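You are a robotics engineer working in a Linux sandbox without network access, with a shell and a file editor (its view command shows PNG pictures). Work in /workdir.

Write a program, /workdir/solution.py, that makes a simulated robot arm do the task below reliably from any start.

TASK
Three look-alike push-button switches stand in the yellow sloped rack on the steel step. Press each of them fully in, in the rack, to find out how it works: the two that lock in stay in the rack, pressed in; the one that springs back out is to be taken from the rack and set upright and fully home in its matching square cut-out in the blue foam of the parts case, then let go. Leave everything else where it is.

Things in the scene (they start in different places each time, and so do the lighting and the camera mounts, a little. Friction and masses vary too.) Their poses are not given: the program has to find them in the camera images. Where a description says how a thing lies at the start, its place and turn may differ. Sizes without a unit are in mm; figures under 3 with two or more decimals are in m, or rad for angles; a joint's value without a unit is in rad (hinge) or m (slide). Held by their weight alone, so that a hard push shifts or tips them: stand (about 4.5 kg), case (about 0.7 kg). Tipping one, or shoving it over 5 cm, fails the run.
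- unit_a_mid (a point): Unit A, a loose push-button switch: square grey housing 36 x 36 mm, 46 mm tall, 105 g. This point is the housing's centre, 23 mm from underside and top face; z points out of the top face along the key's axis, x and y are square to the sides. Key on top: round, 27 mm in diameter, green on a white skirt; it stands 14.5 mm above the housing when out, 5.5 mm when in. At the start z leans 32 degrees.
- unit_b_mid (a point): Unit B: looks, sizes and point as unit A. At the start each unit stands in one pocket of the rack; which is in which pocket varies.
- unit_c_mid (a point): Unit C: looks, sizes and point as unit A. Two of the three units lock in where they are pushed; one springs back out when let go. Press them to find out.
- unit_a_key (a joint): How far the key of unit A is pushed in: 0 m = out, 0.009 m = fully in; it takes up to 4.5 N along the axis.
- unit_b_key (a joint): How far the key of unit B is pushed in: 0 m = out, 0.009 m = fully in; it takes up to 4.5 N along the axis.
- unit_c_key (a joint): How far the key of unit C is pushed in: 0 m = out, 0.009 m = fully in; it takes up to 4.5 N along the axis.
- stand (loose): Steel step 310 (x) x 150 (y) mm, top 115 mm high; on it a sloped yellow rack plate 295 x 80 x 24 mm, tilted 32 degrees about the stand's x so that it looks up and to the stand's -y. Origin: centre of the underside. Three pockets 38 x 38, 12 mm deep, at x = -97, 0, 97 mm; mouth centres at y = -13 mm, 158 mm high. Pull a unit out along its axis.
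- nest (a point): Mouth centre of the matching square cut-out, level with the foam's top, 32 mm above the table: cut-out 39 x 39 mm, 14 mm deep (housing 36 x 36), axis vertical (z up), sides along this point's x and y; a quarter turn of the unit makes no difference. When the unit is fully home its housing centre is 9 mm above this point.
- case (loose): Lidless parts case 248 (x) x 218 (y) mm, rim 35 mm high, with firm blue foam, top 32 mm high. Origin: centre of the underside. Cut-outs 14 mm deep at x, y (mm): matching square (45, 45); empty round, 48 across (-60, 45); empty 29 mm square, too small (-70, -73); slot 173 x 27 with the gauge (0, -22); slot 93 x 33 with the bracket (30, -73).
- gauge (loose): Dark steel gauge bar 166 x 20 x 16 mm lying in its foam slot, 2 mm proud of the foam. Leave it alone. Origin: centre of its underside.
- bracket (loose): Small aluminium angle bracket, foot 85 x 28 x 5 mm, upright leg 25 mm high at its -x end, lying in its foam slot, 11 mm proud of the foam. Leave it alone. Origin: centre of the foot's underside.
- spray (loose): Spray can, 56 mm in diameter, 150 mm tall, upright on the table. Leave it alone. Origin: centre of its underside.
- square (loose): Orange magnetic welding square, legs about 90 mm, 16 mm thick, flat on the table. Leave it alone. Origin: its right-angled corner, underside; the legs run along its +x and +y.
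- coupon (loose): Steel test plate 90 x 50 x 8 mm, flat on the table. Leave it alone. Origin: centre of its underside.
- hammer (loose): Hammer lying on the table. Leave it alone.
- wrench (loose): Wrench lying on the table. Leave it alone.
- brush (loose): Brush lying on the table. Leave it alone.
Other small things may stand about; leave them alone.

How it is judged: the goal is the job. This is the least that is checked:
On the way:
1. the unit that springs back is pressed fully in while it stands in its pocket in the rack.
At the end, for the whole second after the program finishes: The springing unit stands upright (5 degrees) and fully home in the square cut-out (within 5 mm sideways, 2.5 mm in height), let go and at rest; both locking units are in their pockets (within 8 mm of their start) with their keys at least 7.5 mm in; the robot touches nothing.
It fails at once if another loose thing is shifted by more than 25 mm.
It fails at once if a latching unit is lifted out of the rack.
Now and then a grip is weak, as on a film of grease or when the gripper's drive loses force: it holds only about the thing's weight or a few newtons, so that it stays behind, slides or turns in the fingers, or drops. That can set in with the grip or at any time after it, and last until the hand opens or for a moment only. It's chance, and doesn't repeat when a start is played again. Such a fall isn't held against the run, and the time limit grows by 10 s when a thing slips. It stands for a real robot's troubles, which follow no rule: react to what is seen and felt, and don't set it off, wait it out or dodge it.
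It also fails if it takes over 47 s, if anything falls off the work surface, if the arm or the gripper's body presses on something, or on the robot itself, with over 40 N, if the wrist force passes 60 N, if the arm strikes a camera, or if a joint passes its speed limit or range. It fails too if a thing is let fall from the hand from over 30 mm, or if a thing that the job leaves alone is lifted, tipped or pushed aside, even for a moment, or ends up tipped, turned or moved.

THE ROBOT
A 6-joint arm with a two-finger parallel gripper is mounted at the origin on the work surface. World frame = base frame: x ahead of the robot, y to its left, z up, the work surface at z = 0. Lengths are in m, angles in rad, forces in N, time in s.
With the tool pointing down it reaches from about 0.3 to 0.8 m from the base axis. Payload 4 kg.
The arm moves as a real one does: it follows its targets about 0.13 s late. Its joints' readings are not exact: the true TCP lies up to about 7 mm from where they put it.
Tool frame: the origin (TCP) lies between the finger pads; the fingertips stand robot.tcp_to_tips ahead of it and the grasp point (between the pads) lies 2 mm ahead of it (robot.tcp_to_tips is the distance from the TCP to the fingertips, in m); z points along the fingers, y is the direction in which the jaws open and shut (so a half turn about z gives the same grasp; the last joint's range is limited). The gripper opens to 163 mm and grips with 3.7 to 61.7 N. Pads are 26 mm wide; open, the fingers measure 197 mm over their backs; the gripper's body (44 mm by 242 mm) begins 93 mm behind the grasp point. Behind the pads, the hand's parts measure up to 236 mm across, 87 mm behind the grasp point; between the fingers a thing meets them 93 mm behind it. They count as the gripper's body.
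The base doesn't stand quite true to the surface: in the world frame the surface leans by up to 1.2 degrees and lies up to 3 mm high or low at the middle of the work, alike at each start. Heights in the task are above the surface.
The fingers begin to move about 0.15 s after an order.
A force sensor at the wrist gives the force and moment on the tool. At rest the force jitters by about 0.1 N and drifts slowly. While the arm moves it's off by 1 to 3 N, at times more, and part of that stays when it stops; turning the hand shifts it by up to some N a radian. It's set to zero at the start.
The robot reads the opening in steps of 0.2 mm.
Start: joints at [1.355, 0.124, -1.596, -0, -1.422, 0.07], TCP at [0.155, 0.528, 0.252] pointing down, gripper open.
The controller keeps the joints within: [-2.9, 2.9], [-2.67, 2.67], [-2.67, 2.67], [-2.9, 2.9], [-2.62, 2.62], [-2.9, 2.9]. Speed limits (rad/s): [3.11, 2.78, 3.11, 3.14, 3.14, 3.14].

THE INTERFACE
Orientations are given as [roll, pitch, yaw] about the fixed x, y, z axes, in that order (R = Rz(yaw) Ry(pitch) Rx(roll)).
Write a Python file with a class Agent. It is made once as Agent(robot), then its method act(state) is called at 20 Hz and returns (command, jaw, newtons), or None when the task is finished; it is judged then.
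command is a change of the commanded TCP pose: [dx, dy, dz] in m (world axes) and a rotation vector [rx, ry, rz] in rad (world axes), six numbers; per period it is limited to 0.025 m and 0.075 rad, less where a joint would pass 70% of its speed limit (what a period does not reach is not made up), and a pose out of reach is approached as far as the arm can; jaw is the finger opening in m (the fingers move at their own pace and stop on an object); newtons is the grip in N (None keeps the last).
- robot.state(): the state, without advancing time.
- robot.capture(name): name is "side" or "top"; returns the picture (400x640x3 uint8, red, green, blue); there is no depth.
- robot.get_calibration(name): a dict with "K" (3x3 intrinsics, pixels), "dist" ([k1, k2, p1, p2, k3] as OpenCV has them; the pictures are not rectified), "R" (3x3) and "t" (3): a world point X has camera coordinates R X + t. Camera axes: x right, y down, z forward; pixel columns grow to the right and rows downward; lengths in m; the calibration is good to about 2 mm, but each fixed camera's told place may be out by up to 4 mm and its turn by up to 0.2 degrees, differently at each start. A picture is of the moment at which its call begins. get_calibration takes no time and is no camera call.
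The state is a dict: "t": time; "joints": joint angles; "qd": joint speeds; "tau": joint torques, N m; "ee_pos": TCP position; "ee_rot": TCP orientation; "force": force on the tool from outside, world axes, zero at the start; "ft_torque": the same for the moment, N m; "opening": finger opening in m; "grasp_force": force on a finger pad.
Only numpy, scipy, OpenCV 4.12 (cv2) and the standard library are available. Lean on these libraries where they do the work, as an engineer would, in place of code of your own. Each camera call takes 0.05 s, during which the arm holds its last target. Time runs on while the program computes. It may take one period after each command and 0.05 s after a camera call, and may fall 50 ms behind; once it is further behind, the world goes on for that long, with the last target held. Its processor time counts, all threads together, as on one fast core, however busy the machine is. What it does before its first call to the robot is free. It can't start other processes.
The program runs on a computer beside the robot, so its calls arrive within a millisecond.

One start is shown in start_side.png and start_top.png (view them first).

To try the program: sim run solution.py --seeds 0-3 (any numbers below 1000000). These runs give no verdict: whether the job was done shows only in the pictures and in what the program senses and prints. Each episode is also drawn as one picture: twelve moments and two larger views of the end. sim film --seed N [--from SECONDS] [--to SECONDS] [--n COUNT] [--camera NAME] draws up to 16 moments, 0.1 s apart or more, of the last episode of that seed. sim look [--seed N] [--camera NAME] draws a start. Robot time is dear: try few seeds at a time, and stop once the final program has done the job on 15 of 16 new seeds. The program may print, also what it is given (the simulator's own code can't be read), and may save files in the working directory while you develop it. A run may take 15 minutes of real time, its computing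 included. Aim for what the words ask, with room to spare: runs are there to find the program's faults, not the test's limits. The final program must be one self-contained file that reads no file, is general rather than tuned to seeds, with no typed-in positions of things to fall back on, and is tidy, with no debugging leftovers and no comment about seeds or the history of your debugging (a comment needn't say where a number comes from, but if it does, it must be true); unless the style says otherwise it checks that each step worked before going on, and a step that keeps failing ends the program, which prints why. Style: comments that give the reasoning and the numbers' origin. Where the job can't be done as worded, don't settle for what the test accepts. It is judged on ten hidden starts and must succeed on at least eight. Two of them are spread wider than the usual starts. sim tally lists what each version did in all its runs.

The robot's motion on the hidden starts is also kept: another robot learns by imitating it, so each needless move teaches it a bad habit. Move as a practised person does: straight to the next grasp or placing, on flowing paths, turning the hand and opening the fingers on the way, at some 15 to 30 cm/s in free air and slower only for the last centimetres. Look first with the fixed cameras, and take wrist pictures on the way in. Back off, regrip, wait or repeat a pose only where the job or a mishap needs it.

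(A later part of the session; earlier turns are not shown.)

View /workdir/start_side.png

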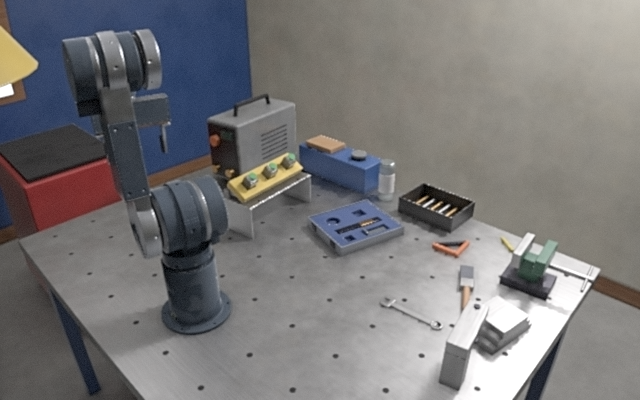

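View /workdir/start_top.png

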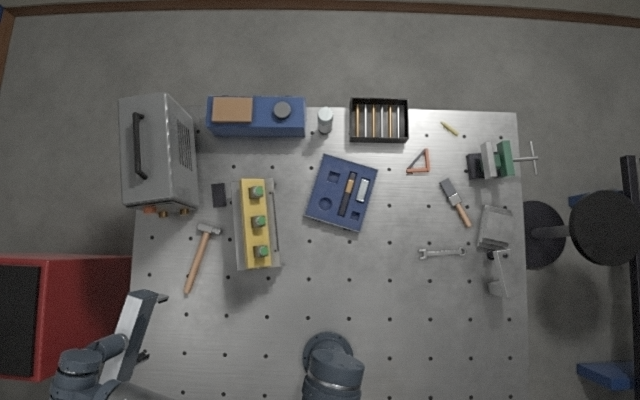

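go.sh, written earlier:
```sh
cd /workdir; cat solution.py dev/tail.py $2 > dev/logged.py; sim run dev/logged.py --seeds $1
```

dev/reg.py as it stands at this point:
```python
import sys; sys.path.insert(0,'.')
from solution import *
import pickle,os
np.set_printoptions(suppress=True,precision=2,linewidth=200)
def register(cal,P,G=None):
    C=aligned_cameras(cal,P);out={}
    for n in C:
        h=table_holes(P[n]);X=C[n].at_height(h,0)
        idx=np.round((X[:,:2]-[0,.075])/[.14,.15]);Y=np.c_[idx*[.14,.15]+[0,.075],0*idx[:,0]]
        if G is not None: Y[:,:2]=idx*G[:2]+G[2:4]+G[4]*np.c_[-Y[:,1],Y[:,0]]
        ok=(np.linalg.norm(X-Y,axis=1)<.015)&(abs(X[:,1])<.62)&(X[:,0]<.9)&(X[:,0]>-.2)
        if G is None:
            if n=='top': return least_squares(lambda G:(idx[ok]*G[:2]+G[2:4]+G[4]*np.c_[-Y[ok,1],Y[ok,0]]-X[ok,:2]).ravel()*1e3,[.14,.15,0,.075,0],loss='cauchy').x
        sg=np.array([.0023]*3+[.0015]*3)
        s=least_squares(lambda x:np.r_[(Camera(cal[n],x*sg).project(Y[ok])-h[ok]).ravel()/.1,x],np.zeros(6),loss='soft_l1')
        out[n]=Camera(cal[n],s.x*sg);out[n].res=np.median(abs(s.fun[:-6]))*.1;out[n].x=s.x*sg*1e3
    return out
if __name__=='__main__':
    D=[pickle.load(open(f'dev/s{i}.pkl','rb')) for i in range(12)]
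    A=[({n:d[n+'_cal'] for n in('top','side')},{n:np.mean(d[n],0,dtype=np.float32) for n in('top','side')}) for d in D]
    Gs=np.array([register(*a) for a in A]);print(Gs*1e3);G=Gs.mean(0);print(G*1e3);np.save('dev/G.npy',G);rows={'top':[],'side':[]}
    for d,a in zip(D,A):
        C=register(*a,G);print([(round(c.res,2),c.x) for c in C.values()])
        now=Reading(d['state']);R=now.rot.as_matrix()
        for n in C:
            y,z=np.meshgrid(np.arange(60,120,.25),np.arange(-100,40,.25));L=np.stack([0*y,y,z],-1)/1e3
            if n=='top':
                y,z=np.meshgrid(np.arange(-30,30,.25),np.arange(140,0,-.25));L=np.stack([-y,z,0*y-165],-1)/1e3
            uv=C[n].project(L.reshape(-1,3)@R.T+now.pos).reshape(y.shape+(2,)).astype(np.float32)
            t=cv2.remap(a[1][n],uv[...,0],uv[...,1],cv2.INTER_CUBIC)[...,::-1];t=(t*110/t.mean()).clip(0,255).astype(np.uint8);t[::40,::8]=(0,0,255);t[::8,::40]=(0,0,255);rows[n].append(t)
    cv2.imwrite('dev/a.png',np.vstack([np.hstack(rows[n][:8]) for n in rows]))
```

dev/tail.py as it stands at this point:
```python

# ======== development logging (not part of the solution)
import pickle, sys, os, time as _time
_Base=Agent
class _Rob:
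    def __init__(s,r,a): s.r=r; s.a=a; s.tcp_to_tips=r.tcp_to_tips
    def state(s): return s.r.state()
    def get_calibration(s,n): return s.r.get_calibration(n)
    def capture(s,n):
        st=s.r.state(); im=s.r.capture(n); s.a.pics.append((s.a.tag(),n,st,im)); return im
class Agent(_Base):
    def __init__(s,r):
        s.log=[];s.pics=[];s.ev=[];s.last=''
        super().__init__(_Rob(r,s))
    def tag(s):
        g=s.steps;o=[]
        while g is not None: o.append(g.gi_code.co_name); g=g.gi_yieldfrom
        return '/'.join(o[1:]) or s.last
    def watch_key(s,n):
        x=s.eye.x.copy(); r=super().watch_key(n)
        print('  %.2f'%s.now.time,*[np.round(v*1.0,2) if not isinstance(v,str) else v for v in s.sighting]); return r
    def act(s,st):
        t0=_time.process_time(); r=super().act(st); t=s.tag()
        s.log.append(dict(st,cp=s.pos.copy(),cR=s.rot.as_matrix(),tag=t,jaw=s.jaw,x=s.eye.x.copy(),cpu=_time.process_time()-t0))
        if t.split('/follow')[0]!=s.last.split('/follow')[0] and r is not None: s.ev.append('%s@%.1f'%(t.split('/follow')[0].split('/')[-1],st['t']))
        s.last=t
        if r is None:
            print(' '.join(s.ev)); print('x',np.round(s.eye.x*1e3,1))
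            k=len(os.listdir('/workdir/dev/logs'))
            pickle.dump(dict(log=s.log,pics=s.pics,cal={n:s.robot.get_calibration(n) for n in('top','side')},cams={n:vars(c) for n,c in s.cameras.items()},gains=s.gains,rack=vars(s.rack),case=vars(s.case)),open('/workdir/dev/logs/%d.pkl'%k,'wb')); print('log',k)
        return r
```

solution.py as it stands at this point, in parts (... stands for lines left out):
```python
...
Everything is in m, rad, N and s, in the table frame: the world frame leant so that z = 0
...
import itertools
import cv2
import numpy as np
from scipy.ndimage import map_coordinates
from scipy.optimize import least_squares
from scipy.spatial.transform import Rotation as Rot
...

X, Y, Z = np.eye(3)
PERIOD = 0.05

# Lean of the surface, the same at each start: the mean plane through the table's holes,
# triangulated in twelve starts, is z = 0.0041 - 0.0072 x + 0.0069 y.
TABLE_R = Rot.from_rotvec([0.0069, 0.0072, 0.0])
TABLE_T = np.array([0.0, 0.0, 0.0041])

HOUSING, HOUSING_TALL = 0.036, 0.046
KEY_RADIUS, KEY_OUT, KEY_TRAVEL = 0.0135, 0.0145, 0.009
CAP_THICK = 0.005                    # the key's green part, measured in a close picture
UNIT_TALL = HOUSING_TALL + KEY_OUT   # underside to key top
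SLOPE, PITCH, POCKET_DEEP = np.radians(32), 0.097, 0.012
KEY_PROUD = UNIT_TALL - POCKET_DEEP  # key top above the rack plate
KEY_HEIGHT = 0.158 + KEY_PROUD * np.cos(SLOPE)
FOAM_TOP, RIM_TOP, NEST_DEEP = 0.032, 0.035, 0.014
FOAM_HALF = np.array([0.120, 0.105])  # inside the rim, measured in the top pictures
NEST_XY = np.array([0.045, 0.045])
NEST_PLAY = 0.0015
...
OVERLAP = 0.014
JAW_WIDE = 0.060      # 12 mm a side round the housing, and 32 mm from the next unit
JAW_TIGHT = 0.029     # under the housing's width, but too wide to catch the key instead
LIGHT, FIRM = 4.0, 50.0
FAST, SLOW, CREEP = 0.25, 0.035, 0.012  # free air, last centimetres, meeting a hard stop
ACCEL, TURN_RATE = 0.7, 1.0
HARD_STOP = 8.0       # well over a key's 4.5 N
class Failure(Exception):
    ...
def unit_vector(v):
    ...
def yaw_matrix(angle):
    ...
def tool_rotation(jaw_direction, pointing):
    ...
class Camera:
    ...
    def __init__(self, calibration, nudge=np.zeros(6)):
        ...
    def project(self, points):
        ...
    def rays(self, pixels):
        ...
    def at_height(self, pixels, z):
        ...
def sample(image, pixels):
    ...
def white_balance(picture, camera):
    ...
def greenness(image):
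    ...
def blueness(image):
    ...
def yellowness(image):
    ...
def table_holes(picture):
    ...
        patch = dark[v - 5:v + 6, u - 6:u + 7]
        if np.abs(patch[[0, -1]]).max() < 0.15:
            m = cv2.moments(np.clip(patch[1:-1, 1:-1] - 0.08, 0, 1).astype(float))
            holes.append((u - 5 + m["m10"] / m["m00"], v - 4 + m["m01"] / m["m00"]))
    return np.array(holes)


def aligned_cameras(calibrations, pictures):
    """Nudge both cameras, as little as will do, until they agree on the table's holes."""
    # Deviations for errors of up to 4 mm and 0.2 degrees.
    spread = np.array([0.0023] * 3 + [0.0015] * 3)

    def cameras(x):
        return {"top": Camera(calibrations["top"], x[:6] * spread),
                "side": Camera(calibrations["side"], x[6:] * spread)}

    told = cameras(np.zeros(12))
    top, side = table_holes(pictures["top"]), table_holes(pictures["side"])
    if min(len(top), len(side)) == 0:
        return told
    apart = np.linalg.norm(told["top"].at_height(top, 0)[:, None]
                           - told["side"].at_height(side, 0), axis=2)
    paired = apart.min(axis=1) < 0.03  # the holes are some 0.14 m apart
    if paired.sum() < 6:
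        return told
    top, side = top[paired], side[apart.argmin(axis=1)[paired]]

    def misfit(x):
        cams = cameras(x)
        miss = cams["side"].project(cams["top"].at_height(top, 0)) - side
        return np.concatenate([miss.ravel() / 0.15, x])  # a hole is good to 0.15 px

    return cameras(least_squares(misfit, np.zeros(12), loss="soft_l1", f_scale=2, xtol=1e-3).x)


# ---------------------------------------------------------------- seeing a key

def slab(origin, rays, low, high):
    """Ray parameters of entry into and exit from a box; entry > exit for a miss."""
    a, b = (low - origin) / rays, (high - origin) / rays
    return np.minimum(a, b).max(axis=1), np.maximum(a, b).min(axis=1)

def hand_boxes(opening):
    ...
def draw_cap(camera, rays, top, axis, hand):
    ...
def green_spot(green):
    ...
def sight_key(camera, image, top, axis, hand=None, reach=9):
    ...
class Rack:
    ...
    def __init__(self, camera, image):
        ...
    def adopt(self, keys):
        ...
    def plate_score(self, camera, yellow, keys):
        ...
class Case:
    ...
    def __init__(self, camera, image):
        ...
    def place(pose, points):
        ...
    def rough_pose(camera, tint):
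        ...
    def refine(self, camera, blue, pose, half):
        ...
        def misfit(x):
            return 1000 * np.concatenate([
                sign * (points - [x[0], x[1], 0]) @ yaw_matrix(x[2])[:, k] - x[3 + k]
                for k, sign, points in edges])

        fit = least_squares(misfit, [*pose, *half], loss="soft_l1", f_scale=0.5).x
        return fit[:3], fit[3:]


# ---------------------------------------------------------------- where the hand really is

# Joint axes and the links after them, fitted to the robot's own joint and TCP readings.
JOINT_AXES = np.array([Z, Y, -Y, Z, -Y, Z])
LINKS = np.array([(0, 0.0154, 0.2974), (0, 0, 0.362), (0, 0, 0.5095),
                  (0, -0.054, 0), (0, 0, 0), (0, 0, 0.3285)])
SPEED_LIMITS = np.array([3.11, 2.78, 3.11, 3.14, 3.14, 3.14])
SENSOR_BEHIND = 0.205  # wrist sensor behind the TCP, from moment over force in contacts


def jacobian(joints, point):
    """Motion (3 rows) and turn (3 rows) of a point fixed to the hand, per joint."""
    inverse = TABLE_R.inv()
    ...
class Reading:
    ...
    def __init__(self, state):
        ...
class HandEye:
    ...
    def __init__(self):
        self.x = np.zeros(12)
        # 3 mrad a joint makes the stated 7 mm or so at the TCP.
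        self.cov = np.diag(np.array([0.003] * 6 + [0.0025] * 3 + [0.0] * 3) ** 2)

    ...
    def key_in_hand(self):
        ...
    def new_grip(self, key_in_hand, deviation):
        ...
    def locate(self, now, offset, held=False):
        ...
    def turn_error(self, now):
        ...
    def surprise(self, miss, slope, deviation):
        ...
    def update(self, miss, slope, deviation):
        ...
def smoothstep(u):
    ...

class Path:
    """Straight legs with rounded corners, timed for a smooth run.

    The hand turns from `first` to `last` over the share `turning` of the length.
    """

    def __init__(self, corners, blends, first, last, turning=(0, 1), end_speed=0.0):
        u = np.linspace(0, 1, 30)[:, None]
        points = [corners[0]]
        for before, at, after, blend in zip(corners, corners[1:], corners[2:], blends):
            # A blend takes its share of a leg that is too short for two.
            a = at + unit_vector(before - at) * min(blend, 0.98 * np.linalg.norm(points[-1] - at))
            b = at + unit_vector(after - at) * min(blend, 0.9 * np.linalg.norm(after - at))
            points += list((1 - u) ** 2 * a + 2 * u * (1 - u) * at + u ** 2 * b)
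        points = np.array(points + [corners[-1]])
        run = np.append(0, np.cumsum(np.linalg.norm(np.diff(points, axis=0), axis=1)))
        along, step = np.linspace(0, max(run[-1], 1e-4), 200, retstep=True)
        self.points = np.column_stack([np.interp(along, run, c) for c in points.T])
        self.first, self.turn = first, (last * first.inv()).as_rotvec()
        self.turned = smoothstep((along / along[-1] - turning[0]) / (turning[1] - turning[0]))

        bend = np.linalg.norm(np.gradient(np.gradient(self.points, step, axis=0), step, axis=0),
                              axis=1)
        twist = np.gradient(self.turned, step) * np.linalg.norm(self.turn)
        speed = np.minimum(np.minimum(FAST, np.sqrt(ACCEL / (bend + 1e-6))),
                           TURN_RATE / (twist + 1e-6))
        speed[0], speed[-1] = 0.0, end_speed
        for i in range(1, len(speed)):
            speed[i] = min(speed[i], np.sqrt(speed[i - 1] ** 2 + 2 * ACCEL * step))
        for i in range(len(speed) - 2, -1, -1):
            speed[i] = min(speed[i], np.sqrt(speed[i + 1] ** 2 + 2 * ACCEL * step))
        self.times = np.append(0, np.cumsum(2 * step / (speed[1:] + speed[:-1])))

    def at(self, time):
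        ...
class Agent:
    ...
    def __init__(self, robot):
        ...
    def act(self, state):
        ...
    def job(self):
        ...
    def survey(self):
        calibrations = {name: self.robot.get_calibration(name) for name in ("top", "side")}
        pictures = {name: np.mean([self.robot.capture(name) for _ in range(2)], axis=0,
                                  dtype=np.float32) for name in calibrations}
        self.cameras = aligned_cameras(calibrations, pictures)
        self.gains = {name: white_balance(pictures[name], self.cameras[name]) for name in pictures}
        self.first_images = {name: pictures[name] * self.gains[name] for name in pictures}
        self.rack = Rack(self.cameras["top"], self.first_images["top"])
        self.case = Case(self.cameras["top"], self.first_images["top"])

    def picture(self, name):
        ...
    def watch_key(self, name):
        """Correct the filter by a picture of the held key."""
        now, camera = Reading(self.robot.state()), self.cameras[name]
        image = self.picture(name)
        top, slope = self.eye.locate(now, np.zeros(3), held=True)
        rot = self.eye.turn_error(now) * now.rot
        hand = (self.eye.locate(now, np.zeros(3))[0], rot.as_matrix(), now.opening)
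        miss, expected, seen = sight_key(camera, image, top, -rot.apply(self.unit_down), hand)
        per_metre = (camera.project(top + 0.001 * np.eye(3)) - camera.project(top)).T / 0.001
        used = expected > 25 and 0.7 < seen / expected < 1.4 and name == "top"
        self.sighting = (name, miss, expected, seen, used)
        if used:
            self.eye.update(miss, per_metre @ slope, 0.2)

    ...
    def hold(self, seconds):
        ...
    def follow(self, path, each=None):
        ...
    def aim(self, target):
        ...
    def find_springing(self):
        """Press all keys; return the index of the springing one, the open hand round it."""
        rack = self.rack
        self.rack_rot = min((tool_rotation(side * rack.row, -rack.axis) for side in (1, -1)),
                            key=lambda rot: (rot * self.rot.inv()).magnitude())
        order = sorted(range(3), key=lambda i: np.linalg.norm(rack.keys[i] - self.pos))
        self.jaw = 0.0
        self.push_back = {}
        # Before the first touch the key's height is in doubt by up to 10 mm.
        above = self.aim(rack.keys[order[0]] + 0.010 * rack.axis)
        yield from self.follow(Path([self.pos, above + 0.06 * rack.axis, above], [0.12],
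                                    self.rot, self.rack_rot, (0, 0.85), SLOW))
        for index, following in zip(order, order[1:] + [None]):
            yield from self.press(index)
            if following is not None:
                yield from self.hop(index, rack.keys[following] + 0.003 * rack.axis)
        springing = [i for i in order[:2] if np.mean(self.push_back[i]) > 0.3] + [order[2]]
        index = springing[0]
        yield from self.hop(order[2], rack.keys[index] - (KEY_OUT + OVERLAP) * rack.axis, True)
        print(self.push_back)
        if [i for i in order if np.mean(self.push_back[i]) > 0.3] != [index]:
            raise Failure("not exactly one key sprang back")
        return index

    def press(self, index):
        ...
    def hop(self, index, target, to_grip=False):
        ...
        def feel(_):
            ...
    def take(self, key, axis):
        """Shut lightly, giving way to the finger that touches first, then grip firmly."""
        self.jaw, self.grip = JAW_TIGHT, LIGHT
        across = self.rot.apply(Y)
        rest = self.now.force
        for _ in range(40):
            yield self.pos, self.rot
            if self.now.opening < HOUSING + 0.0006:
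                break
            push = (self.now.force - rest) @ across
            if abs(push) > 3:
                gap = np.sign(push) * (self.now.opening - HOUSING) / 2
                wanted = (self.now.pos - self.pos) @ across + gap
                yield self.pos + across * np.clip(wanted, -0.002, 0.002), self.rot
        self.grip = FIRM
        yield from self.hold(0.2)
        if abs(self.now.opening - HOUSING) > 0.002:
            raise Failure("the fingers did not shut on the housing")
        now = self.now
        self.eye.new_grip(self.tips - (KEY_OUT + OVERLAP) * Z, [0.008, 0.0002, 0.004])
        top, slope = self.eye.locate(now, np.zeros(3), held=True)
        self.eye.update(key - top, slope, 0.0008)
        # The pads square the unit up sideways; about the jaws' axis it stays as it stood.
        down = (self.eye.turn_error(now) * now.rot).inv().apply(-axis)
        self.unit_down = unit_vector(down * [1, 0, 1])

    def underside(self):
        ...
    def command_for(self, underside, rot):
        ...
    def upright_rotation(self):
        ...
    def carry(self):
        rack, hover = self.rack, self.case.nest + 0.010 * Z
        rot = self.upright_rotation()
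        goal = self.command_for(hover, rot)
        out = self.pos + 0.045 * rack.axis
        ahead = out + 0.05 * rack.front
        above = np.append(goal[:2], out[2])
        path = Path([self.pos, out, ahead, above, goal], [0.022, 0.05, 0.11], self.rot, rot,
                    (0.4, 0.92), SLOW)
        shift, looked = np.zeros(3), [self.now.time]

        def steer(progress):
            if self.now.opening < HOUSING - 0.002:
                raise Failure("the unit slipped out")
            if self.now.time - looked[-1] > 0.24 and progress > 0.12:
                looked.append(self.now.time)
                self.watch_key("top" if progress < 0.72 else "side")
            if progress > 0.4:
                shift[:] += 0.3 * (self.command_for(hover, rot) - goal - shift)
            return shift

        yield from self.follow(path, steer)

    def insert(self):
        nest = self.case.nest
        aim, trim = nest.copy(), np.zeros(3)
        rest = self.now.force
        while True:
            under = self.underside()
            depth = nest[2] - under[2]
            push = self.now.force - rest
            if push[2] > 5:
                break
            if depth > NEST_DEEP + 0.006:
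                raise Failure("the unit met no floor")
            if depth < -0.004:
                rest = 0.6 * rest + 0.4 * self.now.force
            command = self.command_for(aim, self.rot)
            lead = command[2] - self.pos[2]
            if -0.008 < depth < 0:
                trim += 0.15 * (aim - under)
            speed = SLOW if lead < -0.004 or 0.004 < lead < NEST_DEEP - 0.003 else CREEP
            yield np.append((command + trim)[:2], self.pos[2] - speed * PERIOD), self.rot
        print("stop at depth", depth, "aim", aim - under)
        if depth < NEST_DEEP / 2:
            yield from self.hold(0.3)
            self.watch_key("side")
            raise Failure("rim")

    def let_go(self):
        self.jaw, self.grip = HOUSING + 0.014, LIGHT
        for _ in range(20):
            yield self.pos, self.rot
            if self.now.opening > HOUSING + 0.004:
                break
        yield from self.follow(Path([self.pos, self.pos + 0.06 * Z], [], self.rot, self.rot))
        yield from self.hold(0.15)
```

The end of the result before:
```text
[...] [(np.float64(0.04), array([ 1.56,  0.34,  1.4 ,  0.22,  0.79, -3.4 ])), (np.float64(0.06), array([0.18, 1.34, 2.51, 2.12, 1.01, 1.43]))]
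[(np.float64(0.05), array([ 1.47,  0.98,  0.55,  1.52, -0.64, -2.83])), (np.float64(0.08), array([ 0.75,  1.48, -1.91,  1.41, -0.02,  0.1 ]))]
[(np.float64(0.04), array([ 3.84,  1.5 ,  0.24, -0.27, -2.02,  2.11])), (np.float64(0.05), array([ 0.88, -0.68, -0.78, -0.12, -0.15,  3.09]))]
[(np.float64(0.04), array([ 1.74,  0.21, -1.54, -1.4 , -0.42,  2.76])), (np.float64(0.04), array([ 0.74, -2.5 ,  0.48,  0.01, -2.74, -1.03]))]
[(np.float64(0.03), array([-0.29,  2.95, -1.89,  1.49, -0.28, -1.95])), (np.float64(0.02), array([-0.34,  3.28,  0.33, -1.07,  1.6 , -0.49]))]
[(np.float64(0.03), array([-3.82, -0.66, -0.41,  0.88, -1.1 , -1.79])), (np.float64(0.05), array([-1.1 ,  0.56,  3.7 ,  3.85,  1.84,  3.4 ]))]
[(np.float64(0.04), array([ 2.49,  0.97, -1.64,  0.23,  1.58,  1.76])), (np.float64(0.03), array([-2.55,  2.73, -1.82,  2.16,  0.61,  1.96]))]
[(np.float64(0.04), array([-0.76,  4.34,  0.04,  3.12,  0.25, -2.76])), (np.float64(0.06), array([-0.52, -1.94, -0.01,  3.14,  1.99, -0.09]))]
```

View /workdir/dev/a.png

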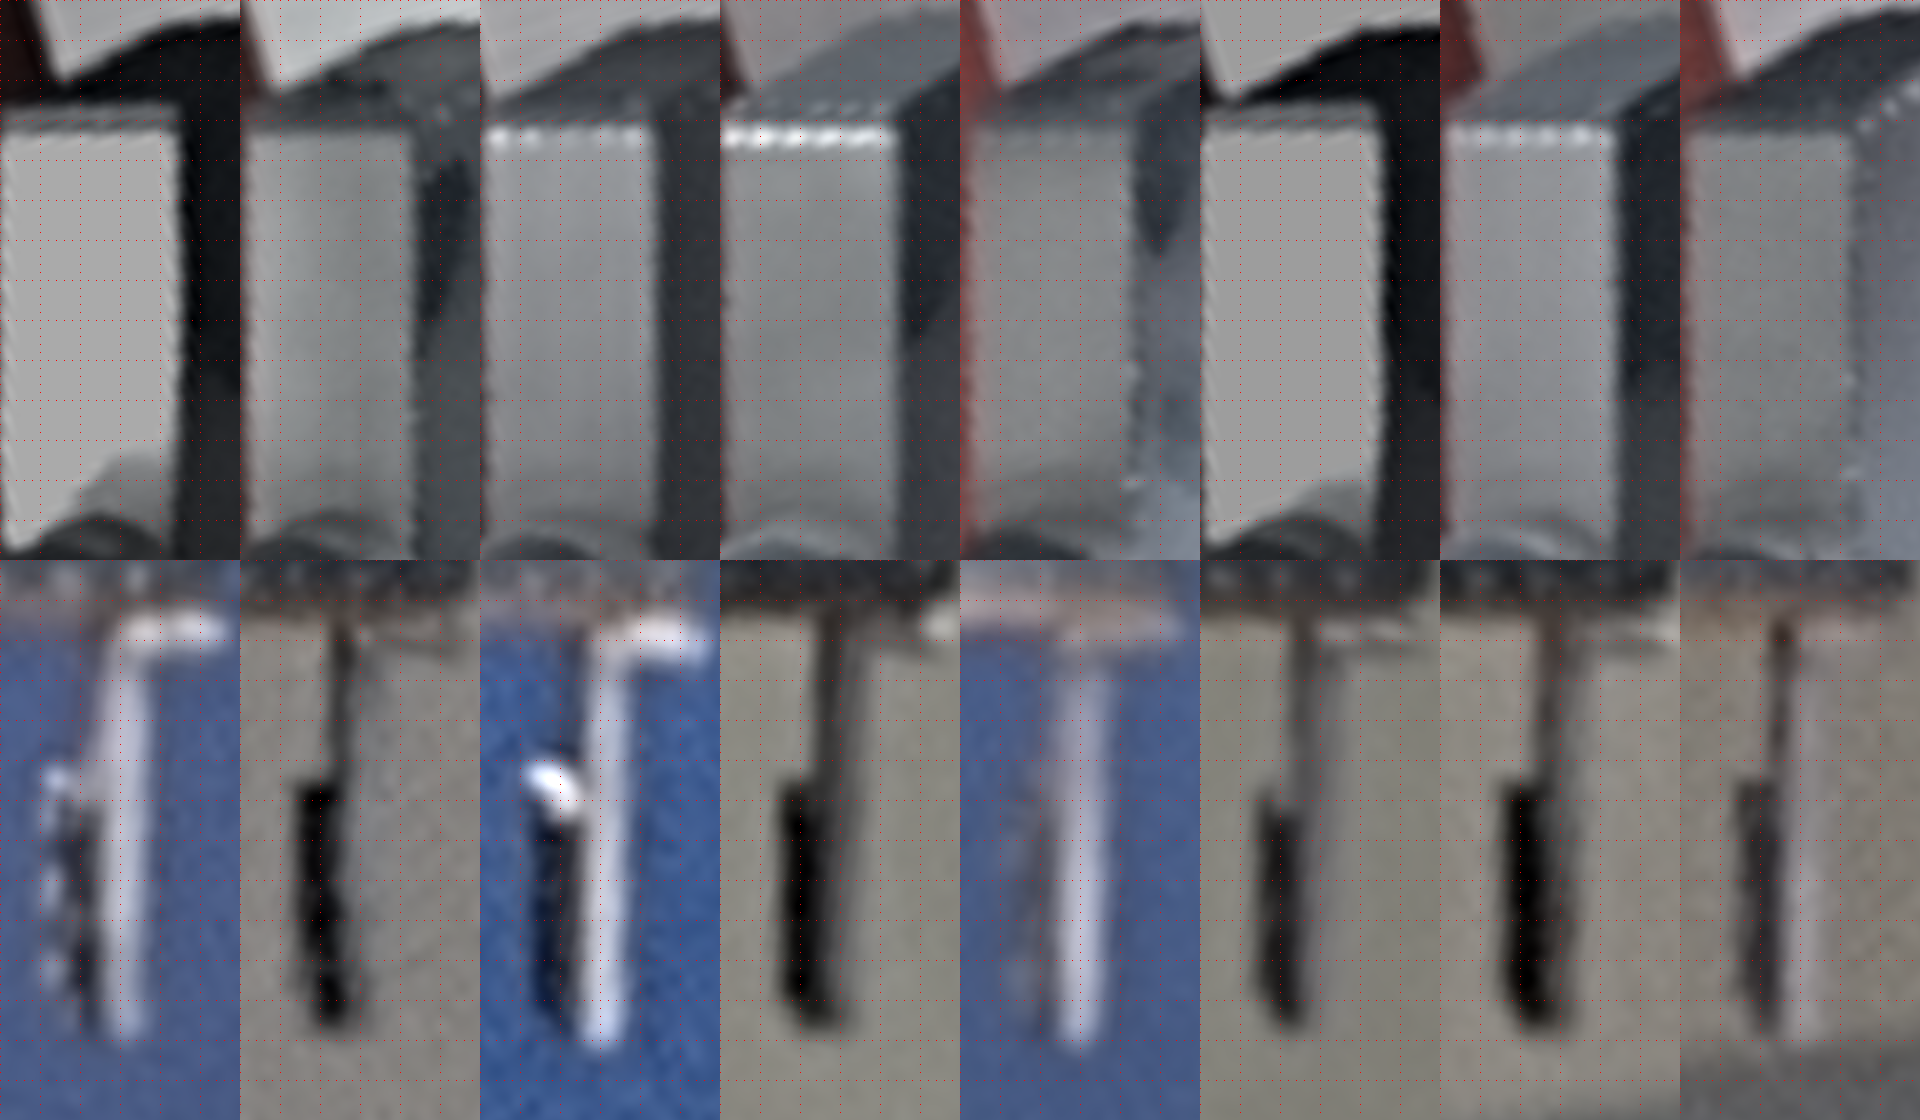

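```bash
cd /workdir; cat > dev/calib.py <<'E'
import sys; sys.path.insert(0,'.');sys.path.insert(0,'dev')
from solution import *
from reg import register
import pickle
np.set_printoptions(suppress=True,precision=2,linewidth=200)
G=np.array([.14,.15,0,.075,0]);runs=[]
for k in sys.argv[1:]:
    d=pickle.load(open('dev/logs/%s.pkl'%k,'rb'));L=d['log']
    P={n:np.mean([p[3] for p in d['pics'][:4] if p[1]==n],0,dtype=np.float32) for n in('top','side')}
    C=register(d['cal'],P,G);rack=Rack(C['top'],P['top']*d['gains']['top']);case=Case(C['top'],P['top']*d['gains']['top'])
    touch=[Reading(b) for a,b in zip(L,L[1:]) if a['tag'].endswith('press') and not b['tag'].endswith('press')]
    grasp=[Reading(a) for a in L if 'carry' in a['tag']][0]
    stop=[Reading(b) for a,b in zip(L,L[1:]) if a['tag']=='insert' and b['tag']!='insert'][:1]
    runs.append(dict(C=C,rack=rack,case=case,touch=touch,grasp=grasp,stop=stop,pics=[(n,Reading(st),st,im*d['gains'][n]) for tag,n,st,im in d['pics'][4:] if 'carry' in tag or 'insert' in tag]))
N=len(runs);NP=8
def loc(now,off,x,qd=None):
    p=now.pos+now.rot.apply(off);J=jacobian(now.joints,p);A=np.zeros((3,NP));A[:,:6]=J[:3]
    if qd is not None: A[:,6]=J[:3]@qd
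    return p+A@x[:NP],A,Rot.from_rotvec(J[3:]@x[:6])*now.rot
for use in(0,1):
  x=np.zeros(NP+3*N);x[NP+2::3]=-.0145
  for it in range(6):
    rows=[]
    def add(name,miss,A,B,r,s):
        M=np.zeros((len(miss),len(x)));M[:,:NP]=A
        if B is not None: M[:,NP+3*r:NP+3*r+3]=B
        rows.append((name,r,miss,M,s))
    for r,u in enumerate(runs):
        h=x[NP+3*r:NP+3*r+3];ax=u['rack'].axis;K=u['rack'].keys
        for n in u['touch']:
            p,A,_=loc(n,.014*Z,x);k=K[np.linalg.norm(K-p,axis=1).argmin()];A[:,7]=ax
            add('touch',np.array([(k-p)@ax-.009-x[7]])*1e3,ax[None]@A*1e3,None,r,.4)
        p,A,R=loc(u['grasp'],h,x);k=K[np.linalg.norm(K-p,axis=1).argmin()]
        add('grasp',(k-p)*1e3,A*1e3,R.as_matrix()*1e3,r,.7);add('hy',-h[1:2]*1e3,0,Y[None]*1e3,r,.2)
        dn=unit_vector(R.inv().apply(-ax)*[1,0,1])
        for n,now,st,im in u['pics']:
            c=u['C'][n];p,A,R=loc(now,h,x,st['qd']);m,e,s=sight_key(c,im,p,-R.apply(dn),(loc(now,0*Z,x,st['qd'])[0],R.as_matrix(),now.opening))
            pm=(c.project(p+.001*np.eye(3))-c.project(p)).T/.001
            if s>0 and (it<2 or .7<s/e<1.6): add(n+' %.2f'%(s/e),m,pm@A,pm@R.as_matrix(),r,.2 if n=='top' else .3)
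        for n in u['stop']:
            p,A,R=loc(n,h+UNIT_TALL*dn,x);z=.032 if p[2]>.025 else .018
            add('stop',np.array([z-p[2]])*1e3,A[2:]*1e3,R.as_matrix()[2:]*1e3,r,.4);u['miss']=(p-u['case'].nest)@u['case'].frame*1e3
    sg=np.r_[[.01]*6,.02 if use else 1e-6,.001 if use else 1e-7]
    W=[1/s/np.sqrt(1+(m@m)/(2*s)**2) for _,_,m,_,s in rows]
    M=np.vstack([r[3]*w for r,w in zip(rows,W)]+[np.eye(len(x))[:NP]/sg[:,None]]);b=np.concatenate([r[2]*w for r,w in zip(rows,W)]+[-x[:NP]/sg])
    x+=np.linalg.lstsq(M,b,rcond=None)[0]
  print('x',x[:NP]*1e3,'sd',np.sqrt(np.diag(np.linalg.inv(M.T@M)))[:NP]*1e3,'chi',b@b,len(b))
for r,u in enumerate(runs): print(r,'h',x[NP+3*r:NP+3*r+3]*1e3,'nest miss',u.get('miss'),'\n   ',*['%s %s'%(n,m) for n,rr,m,_,_ in rows if rr==r])
E
python3 dev/calib.py 0 1 4 3 2 5
```

```text
x [ 9.45 -1.25 -1.6   1.95  3.24 -0.68 -0.    0.  ] sd [0.7  1.2  1.34 1.98 1.7  9.99 0.   0.  ] chi 83.45980758864107 154
x [ 8.19 -0.15 -1.32  2.37  2.88 -0.14 -3.62  0.05] sd [0.91 1.24 1.55 2.09 2.11 9.99 0.89 0.48] chi 77.86513230156432 152
0 h [ -3.54   0.59 -14.68] nest miss [  0.41  -0.16 -13.89] 
    touch [0.18] touch [0.49] touch [0.37] grasp [-0.86  0.33 -0.51] hy [-0.52] top 0.96 [ 0.13 -0.09] top 0.89 [ 0.1 -0.1] top 0.91 [-0.03 -0.19] top 0.88 [-0.19 -0.38] top 0.88 [-0.08 -0.29] top 0.94 [ 0.26 -0.19] side 1.14 [ 0.16 -0.15] side 1.20 [-0.23 -0.16] stop [-0.11]
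1 h [ -5.33  -0.02 -13.68] nest miss [ -1.03  -0.87 -13.99] 
    touch [0.07] touch [0.17] touch [0.22] grasp [-0.84 -0.75 -0.13] hy [0.02] top 1.06 [ 0.17 -0.21] top 0.94 [ 0.01 -0.14] top 0.93 [ 0.01 -0.07] top 0.94 [-0.05  0.09] top 0.91 [-0.11  0.01] side 1.44 [-0.29 -0.1 ] side 1.27 [-0.21  0.37] stop [-0.01]
2 h [ -4.76   0.16 -15.78] nest miss [ 1.59 -0.63  0.24] 
    touch [-0.07] touch [0.21] touch [0.25] grasp [-0.6  -1.28 -1.5 ] hy [-0.15] top 0.95 [ 0.26 -0.14] top 0.90 [ 0.12 -0.15] top 0.95 [-0.08 -0.27] top 0.87 [-0.06 -0.04] top 0.76 [-0.51  0.04] side 1.57 [-0.24 -0.29] side 1.47 [ 0.03 -0.07] side 1.44 [ 0.   -0.25] stop [-0.24]
3 h [ -4.81  -0.22 -14.15] nest miss [-0.73 -0.49 -0.38] 
    touch [-0.23] touch [-0.11] touch [0.07] grasp [-0.95 -2.03 -1.75] hy [0.22] top 0.99 [0.08 0.21] top 0.92 [-0.08 -0.11] top 0.99 [0.02 0.15] top 0.98 [-0.09  0.18] top 0.91 [0.08 0.32] top 0.96 [-0.07 -0.1 ] top 0.90 [0.1  0.15] side 1.38 [-0.06  0.17] side 1.29 [0.05 0.1 ] side 1.36 [ 0.02 -0.26] stop [0.38]
4 h [ -2.6   -0.01 -13.14] nest miss [ 1.88 -0.31 -1.17] 
    touch [-0.37] touch [-0.17] touch [-0.39] grasp [1.68 0.65 0.79] hy [0.01] top 1.47 [0.16 0.35] top 1.36 [0.36 0.2 ] top 1.10 [-0.14 -0.08] top 0.94 [-0.63 -0.33] top 0.76 [-2.32 -0.54] side 1.15 [-0.02  0.11] side 1.24 [0.07 0.52] side 1.24 [0.15 0.25] side 1.35 [-0.    0.14] stop [1.17]
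5 h [ -4.01  -0.12 -15.23] nest miss [ 1.06 -1.02 -0.41] 
    touch [-0.33] touch [-0.01] touch [-0.35] grasp [ 0.17 -0.01 -0.45] hy [0.12] top 1.44 [0.53 0.  ] top 1.18 [0.34 0.03] top 1.12 [-0.04  0.18] top 1.08 [-0.39  0.2 ] top 1.02 [-0.16  0.07] top 1.01 [-0.08  0.14] stop [0.41]
```

```bash
cd /workdir; python3 - <<'E'
s=open('solution.py').read()
a=s.index("def aligned_cameras");b=s.index("# ---------------------------------------------------------------- seeing a key")
s=s[:a]+'''def trued_camera(calibration, picture):
    """Correct a camera's told pose, with the table's grid of holes as calibration target."""
    told, holes = Camera(calibration), table_holes(picture)
    if len(holes) == 0:
        return told
    spots = told.at_height(holes, 0)
    nodes = spots.copy()
    nodes[:, :2] = np.round((spots[:, :2] - GRID_OFFSET) / GRID_PITCH) * GRID_PITCH + GRID_OFFSET
    near = (np.linalg.norm(spots - nodes, axis=1) < 0.02) & (np.abs(spots).max(axis=1) < 0.9)
    if near.sum() < 6:
        return told
    spread = np.array([0.0023] * 3 + [0.0015] * 3)  # for errors of up to 4 mm and 0.2 degrees

    def misfit(x):
        miss = Camera(calibration, x * spread).project(nodes[near]) - holes[near]
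        return np.append(miss / 0.1, x)  # a hole's centre is good to 0.1 px

    rough = least_squares(misfit, np.zeros(6), loss="soft_l1", xtol=1e-3).x
    return Camera(calibration, spread * least_squares(misfit, rough, loss="cauchy", f_scale=2,
                                                      xtol=1e-3).x)


'''+s[b:]
s=s.replace('''TABLE_T = np.array([0.0, 0.0, 0.0041])
''','''TABLE_T = np.array([0.0, 0.0, 0.0041])
# The grid of holes in the surface, from the same pictures.
GRID_PITCH, GRID_OFFSET = np.array([0.140, 0.150]), np.array([0.0, 0.075])
''')
s=s.replace("self.cameras = aligned_cameras(calibrations, pictures)","self.cameras = {name: trued_camera(calibrations[name], pictures[name]) for name in pictures}")
s=s.replace('''        self.x = np.zeros(12)
        # 3 mrad a joint makes the stated 7 mm or so at the TCP.
        self.cov = np.diag(np.array([0.003] * 6 + [0.0025] * 3 + [0.0] * 3) ** 2)''','''        self.x = np.append(JOINT_ERRORS, np.zeros(6))
        self.cov = np.diag(np.array([0.001] * 6 + [0.0006] * 3 + [0.0] * 3) ** 2)''')
s=s.replace('''SPEED_LIMITS =''','''JOINT_ERRORS = np.array([8.2, -0.15, -1.3, 2.4, 2.9, 0.0]) / 1000
SPEED_LIMITS =''')
s=s.replace("turning=(0, 1), end_speed=0.0):","turning=(0, 1), end_speed=0.0, ease_out=0.0):")
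s=s.replace("        speed[0], speed[-1] = 0.0, end_speed\n","        speed[along < ease_out] = np.minimum(speed[along < ease_out], 2 * SLOW)\n        speed[0], speed[-1] = 0.0, end_speed\n")
s=s.replace("(0.4, 0.92), SLOW)","(0.4, 0.92), SLOW, 0.02)")
s=s.replace("[0.008, 0.0002, 0.004]","[0.002, 0.0002, 0.0015]").replace("        print(self.push_back)\n","")
s=s.replace('''and name == "top"''','').replace("per_metre @ slope, 0.2)",'per_metre @ slope, 0.25 if name == "top" else 0.4)')
a=s.index("    def insert(self):");b=s.index("    def let_go")
s=s[:a]+'''    def lower(self, aim):
        """Lower the unit along the vertical through `aim` until it meets something.
        Returns its depth below `aim` and the contact's force and moment."""
        trim, rest = np.zeros(3), np.append(self.now.force, self.now.moment)
        while True:
            under = self.underside()
            depth = aim[2] - under[2]
            load = np.append(self.now.force, self.now.moment) - rest
            if load[2] > 5:
                return depth, load
            if depth > NEST_DEEP + 0.004:
                raise Failure("the unit met no floor")
            if depth < -0.003:
                rest += 0.4 * load
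            if -0.007 < depth < 0:
                trim += 0.15 * (aim - under)  # joint friction holds the hand up to 1 mm off
            command = self.command_for(aim, self.rot)
            lead = command[2] - self.pos[2]
            speed = SLOW if lead < -0.004 or (depth > 0.002 and lead < NEST_DEEP - 0.002) else CREEP
            yield np.append((command + trim)[:2], self.pos[2] - speed * PERIOD), self.rot

    def insert(self):
        """Set the unit into the cut-out. If it lands on the edge, the wrist's moment tells
        which edge bears it, and the next try goes where the cut-out most likely is."""
        case = self.case
        steps = np.linspace(-0.006, 0.006, 49)
        errors = np.stack(np.meshgrid(steps, steps, indexing="ij"), axis=-1)
        belief = np.exp(-np.linalg.norm(errors, axis=-1) / 0.001)
        shift = np.zeros(2)
        for _ in range(5):
            depth, load = yield from self.lower(case.nest + case.frame[:, :2] @ shift)
            if depth > NEST_DEEP - 0.004:
                print("home", depth)
                return
            before = np.append(self.now.force, self.now.moment)
            yield from self.hold(0.1)
            load += np.append(self.now.force, self.now.moment) - before
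            if load[2] < 3:
                continue  # it only grazed the edge
            lever = self.now.rot.apply(self.eye.key_in_hand + UNIT_TALL * self.unit_down
                                       + SENSOR_BEHIND * Z)
            moment = load[3:] - np.cross(lever, load[:3])
            contact = np.cross(Z, moment) @ case.frame[:, :2] / load[2]
            offset = errors + (self.underside() - case.nest) @ case.frame[:, :2]
            borne = np.sign(offset) * (np.abs(offset) > NEST_PLAY - 0.0003)
            edges = np.abs(borne).sum(axis=-1)
            # One edge bears the unit on that edge; two, anywhere on their side of the diagonal.
            short = np.maximum(np.where(edges == 1, HOUSING / 2, 0) - borne @ contact, 0)
            belief *= (edges > 0) * np.exp(-0.5 * (short / 0.007) ** 2) / np.maximum(edges, 1) + 0.01
            chance = cv2.GaussianBlur(cv2.blur(belief, (9, 9)), (0, 0), 1.5)
            shift = -errors.reshape(-1, 2)[chance.argmax()]
            print("rim", depth, contact * 1e3, shift * 1e3)
            floor = self.now.pos[2]
            for _ in range(12):
                if self.now.pos[2] > floor + 0.0005:
                    break
                yield self.pos + SLOW * PERIOD * Z, self.rot
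        raise Failure("rim")

'''+s[b:]
s=s.replace("self.jaw, self.grip = HOUSING + 0.014, LIGHT","self.jaw, self.grip = HOUSING + 0.020, LIGHT")
open('solution.py','w').write(s)
r=open('dev/reg.py').read()
r=r.replace("C=aligned_cameras(cal,P);out={}","return {n:trued_camera(cal[n],P[n]) for n in P}")
open('dev/reg.py','w').write(r)
E
sed -i "s/k=len(os.listdir('\/workdir\/dev\/logs'))/k=int(_time.time()*100)%10000000/" dev/tail.py
sh dev/go.sh 2-9 | grep -v drawn
```

```text
seed 2: ran (14.75 s, 0.05 s of it while the program computed)
  peaks (forces smoothed over 0.04 s; joint_speed as a share of its limit): {'wrist_N': 24.39, 'joint_speed': 0.46}
  printed:
      9.30 top [-0.35 -0.29] 52.78 50.33 1.0
      9.55 top [-0.29 -0.18] 54.19 48.34 1.0
      9.80 top [-0.48 -0.13] 55.16 50.0 1.0
      10.05 top [-0.5  -0.15] 54.11 48.34 1.0
      10.30 top [-0.59 -0.07] 52.65 45.66 1.0
      10.55 side [-0.22 -0.59] 8.03 22.52 0.0
      10.80 side [-0.09 -0.77] 11.01 24.71 0.0
      11.05 side [-0.01 -0.79] 11.38 25.63 0.0
    home 0.014446319260007546
    find_springing@0.0 press@3.0 hop@3.7 press@4.8 hop@5.4 press@6.5 hop@7.2 take@8.4 hold@8.8 carry@9.0 lower@11.2 let_go@12.5 hold@13.3
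    x [  8.4  -0.4  -1.    2.6   3.1   0.    0.5   0.1   0.1   1.4   0.1 -13.4]
    log 2089510
seed 3: ran (15.5 s)
  peaks (forces smoothed over 0.04 s; joint_speed as a share of its limit): {'wrist_N': 17.81, 'joint_speed': 0.47}
  printed:
      9.30 top [-0.38  0.11] 47.59 46.51 1.0
      9.55 top [-0.11 -0.01] 48.84 47.04 1.0
      9.80 top [-0.07  0.04] 49.25 47.19 1.0
      10.05 top [-0.06  0.23] 50.59 46.6 1.0
      10.30 top [-0.2  -0.23] 51.14 49.76 1.0
      10.55 top [-0.24 -0.17] 51.99 51.3 1.0
      10.80 top [-0.06  0.13] 55.18 50.34 1.0
      11.05 side [0. 0.] 7.53 0.0 0.0
      11.30 side [-0.04 -0.09] 11.14 23.12 0.0
      11.55 side [-0.22 -0.31] 14.05 27.13 0.0
      11.80 side [-0.1   0.07] 14.59 24.73 0.0
    home 0.014657348333591037
    find_springing@0.0 press@3.0 hop@3.9 press@4.9 hop@5.5 press@6.5 hop@7.2 take@8.4 hold@8.8 carry@8.9 lower@11.9 let_go@13.2 hold@14.1
    x [  8.2  -0.2  -1.3   2.5   2.9   0.    0.2   0.1  -0.    0.3   0.  -13.9]
    log 2089517
seed 4: ran (14.65 s, 0.05 s of it while the program computed)
  peaks (forces smoothed over 0.04 s; joint_speed as a share of its limit): {'wrist_N': 26.59, 'joint_speed': 0.36}
  printed:
      9.00 top [0.41 0.3 ] 46.63 60.59 1.0
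      9.25 top [0.07 0.17] 47.77 61.09 1.0
      9.50 top [-0.23 -0.13] 54.95 59.99 1.0
      9.75 top [-0.54 -0.05] 60.3 58.8 1.0
      10.00 top [-0.72 -0.21] 58.22 56.67 1.0
      10.25 top [0. 0.] 45.44 0.0 0.0
      10.50 side [0.25 0.36] 34.52 39.76 1.0
      10.75 side [0.52 0.05] 31.26 39.74 1.0
    home 0.01482853244842082
    find_springing@0.0 press@2.4 hop@3.1 press@4.2 hop@4.8 press@5.8 hop@6.5 take@8.2 hold@8.5 carry@8.7 lower@11.0 let_go@12.4 hold@13.2
    x [  8.5  -0.   -1.8   2.7   2.6   0.    0.    0.   -0.    0.4  -0.  -12.8]
    log 2089435
seed 5: ran (14.61 s, 0.06 s of it while the program computed)
  peaks (forces smoothed over 0.04 s; joint_speed as a share of its limit): {'wrist_N': 28.84, 'joint_speed': 0.51}
  printed:
      8.71 top [ 0.03 -0.  ] 52.88 62.13 1.0
      8.96 top [-0.32  0.03] 55.82 59.19 1.0
      9.21 top [-0.27 -0.03] 55.77 58.17 1.0
      9.46 top [-0.4   0.01] 55.78 57.42 1.0
      9.71 top [-0.51  0.14] 54.62 57.73 1.0
      9.96 top [-0.27 -0.07] 54.73 54.44 1.0
      10.21 top [0.03 0.04] 56.92 55.55 1.0
      10.46 side [ 0.21 -0.64] 11.24 26.54 0.0
      10.71 side [-0.2  -0.24] 12.07 27.51 0.0
    home 0.01498102773286938
    find_springing@0.0 press@2.6 hop@3.3 press@4.3 hop@4.9 press@5.9 hop@6.5 take@7.8 hold@8.2 carry@8.4 lower@11.0 let_go@12.4 hold@13.2
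    x [  8.3  -0.1  -1.5   2.5   2.9   0.    0.2   0.1   0.    0.9   0.  -14.2]
    log 2089395
seed 6: ran (14.7 s)
  peaks (forces smoothed over 0.04 s; joint_speed as a share of its limit): {'wrist_N': 33.53, 'joint_speed': 0.43}
  printed:
      8.95 top [-0.13 -0.32] 53.54 52.8 1.0
      9.20 top [-0.35  0.08] 55.81 55.06 1.0
      9.45 top [-0.57  0.06] 56.26 53.25 1.0
      9.70 top [-0.31  0.1 ] 55.14 53.35 1.0
      9.95 top [-0.22  0.03] 54.09 50.21 1.0
      10.20 top [-0.53  0.15] 54.52 47.9 1.0
      10.45 side [ 0.02 -0.96] 18.86 31.89 0.0
      10.70 side [ 0.08 -0.72] 21.53 39.15 0.0
      10.95 side [ 0.11 -0.05] 21.35 31.9 0.0
    home 0.015022338900882847
    find_springing@0.0 press@2.9 hop@3.5 press@4.6 hop@5.2 press@6.2 hop@6.8 take@8.1 hold@8.4 carry@8.7 lower@11.1 let_go@12.4 hold@13.2
    x [  8.1  -0.2  -1.3   2.4   2.9  -0.    0.2   0.    0.1   1.3   0.  -14.1]
    log 2090723
seed 7: ran (15.2 s, 0.05 s of it while the program computed)
  peaks (forces smoothed over 0.04 s; joint_speed as a share of its limit): {'wrist_N': 29.0, 'joint_speed': 0.44}
  printed:
      9.35 top [-0.4  -0.23] 56.05 50.97 1.0
      9.60 top [-0.2  -0.07] 60.89 54.11 1.0
      9.85 top [-0.2  -0.05] 60.66 50.1 1.0
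      10.10 top [-0.11  0.02] 59.83 48.78 1.0
      10.35 top [-0.18 -0.27] 57.78 48.22 1.0
      10.60 top [ 0.08 -0.12] 57.98 50.91 1.0
      10.85 side [0. 0.] 10.96 0.0 0.0
      11.10 side [0. 0.] 10.57 0.0 0.0
      11.35 side [0. 0.] 9.09 0.0 0.0
    home 0.01488958485101648
    find_springing@0.0 press@2.8 hop@3.5 press@4.5 hop@5.1 press@6.2 hop@6.8 take@8.4 hold@8.8 carry@9.0 lower@11.6 let_go@12.9 hold@13.8
    x [  8.5  -0.2  -1.1   2.6   3.    0.    0.2   0.1   0.1   1.2   0.  -13.1]
    log 2090850
seed 8: ran (15.76 s, 0.06 s of it while the program computed)
  peaks (forces smoothed over 0.04 s; joint_speed as a share of its limit): {'wrist_N': 27.92, 'joint_speed': 0.48}
  printed:
      9.21 top [-0.35 -0.13] 57.59 56.3 1.0
      9.46 top [-0.64  0.17] 59.61 53.83 1.0
      9.71 top [-0.49  0.11] 61.6 54.07 1.0
      9.96 top [-0.99 -0.23] 59.61 54.35 1.0
      10.21 top [-0.7   0.42] 58.73 48.45 1.0
      10.46 side [-0.08 -0.26] 14.83 32.75 0.0
      10.71 side [ 0.07 -0.62] 18.32 32.13 0.0
      10.96 side [ 0.1  -0.27] 18.71 33.16 0.0
    rim 0.0016368805973491912 [  2.33792269 -19.83048273] [-0.   2.5]
    home 0.015398558954912326
    find_springing@0.0 press@2.8 hop@3.5 press@4.5 hop@5.1 press@6.1 hop@6.7 take@8.4 hold@8.8 carry@9.0 lower@11.1 hold@11.9 insert@12.0 lower@12.2 let_go@13.5 hold@14.3
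    x [  8.2  -0.4  -1.6   2.5   2.6  -0.    0.1   0.1   0.2   2.6   0.  -12.3]
    log 2091100
seed 9: ran (14.86 s, 0.06 s of it while the program computed)
  peaks (forces smoothed over 0.04 s; joint_speed as a share of its limit): {'wrist_N': 20.13, 'joint_speed': 0.46}
  printed:
      9.16 top [-0.25  0.06] 46.9 47.02 1.0
      9.41 top [-0.28  0.09] 47.58 43.69 1.0
      9.66 top [-0.52 -0.01] 49.24 43.99 1.0
      9.91 top [-0.47 -0.07] 48.93 44.52 1.0
      10.16 top [-0.5  -0.06] 49.75 44.82 1.0
      10.41 top [-0.34 -0.16] 52.4 45.81 1.0
      10.66 side [-0.52 -0.85] 8.29 22.0 0.0
      10.91 side [-0.26 -0.96] 11.88 24.69 0.0
      11.16 side [-0.09 -0.74] 12.27 24.73 0.0
    home 0.014632158102767918
    find_springing@0.0 press@3.0 hop@3.7 press@4.8 hop@5.4 press@6.5 hop@7.1 take@8.3 hold@8.7 carry@8.9 lower@11.3 let_go@12.6 hold@13.4
    x [  8.2  -0.4  -1.2   2.5   2.9   0.    0.3   0.    0.2   0.7   0.  -13.3]
    log 2091015
8 run
```

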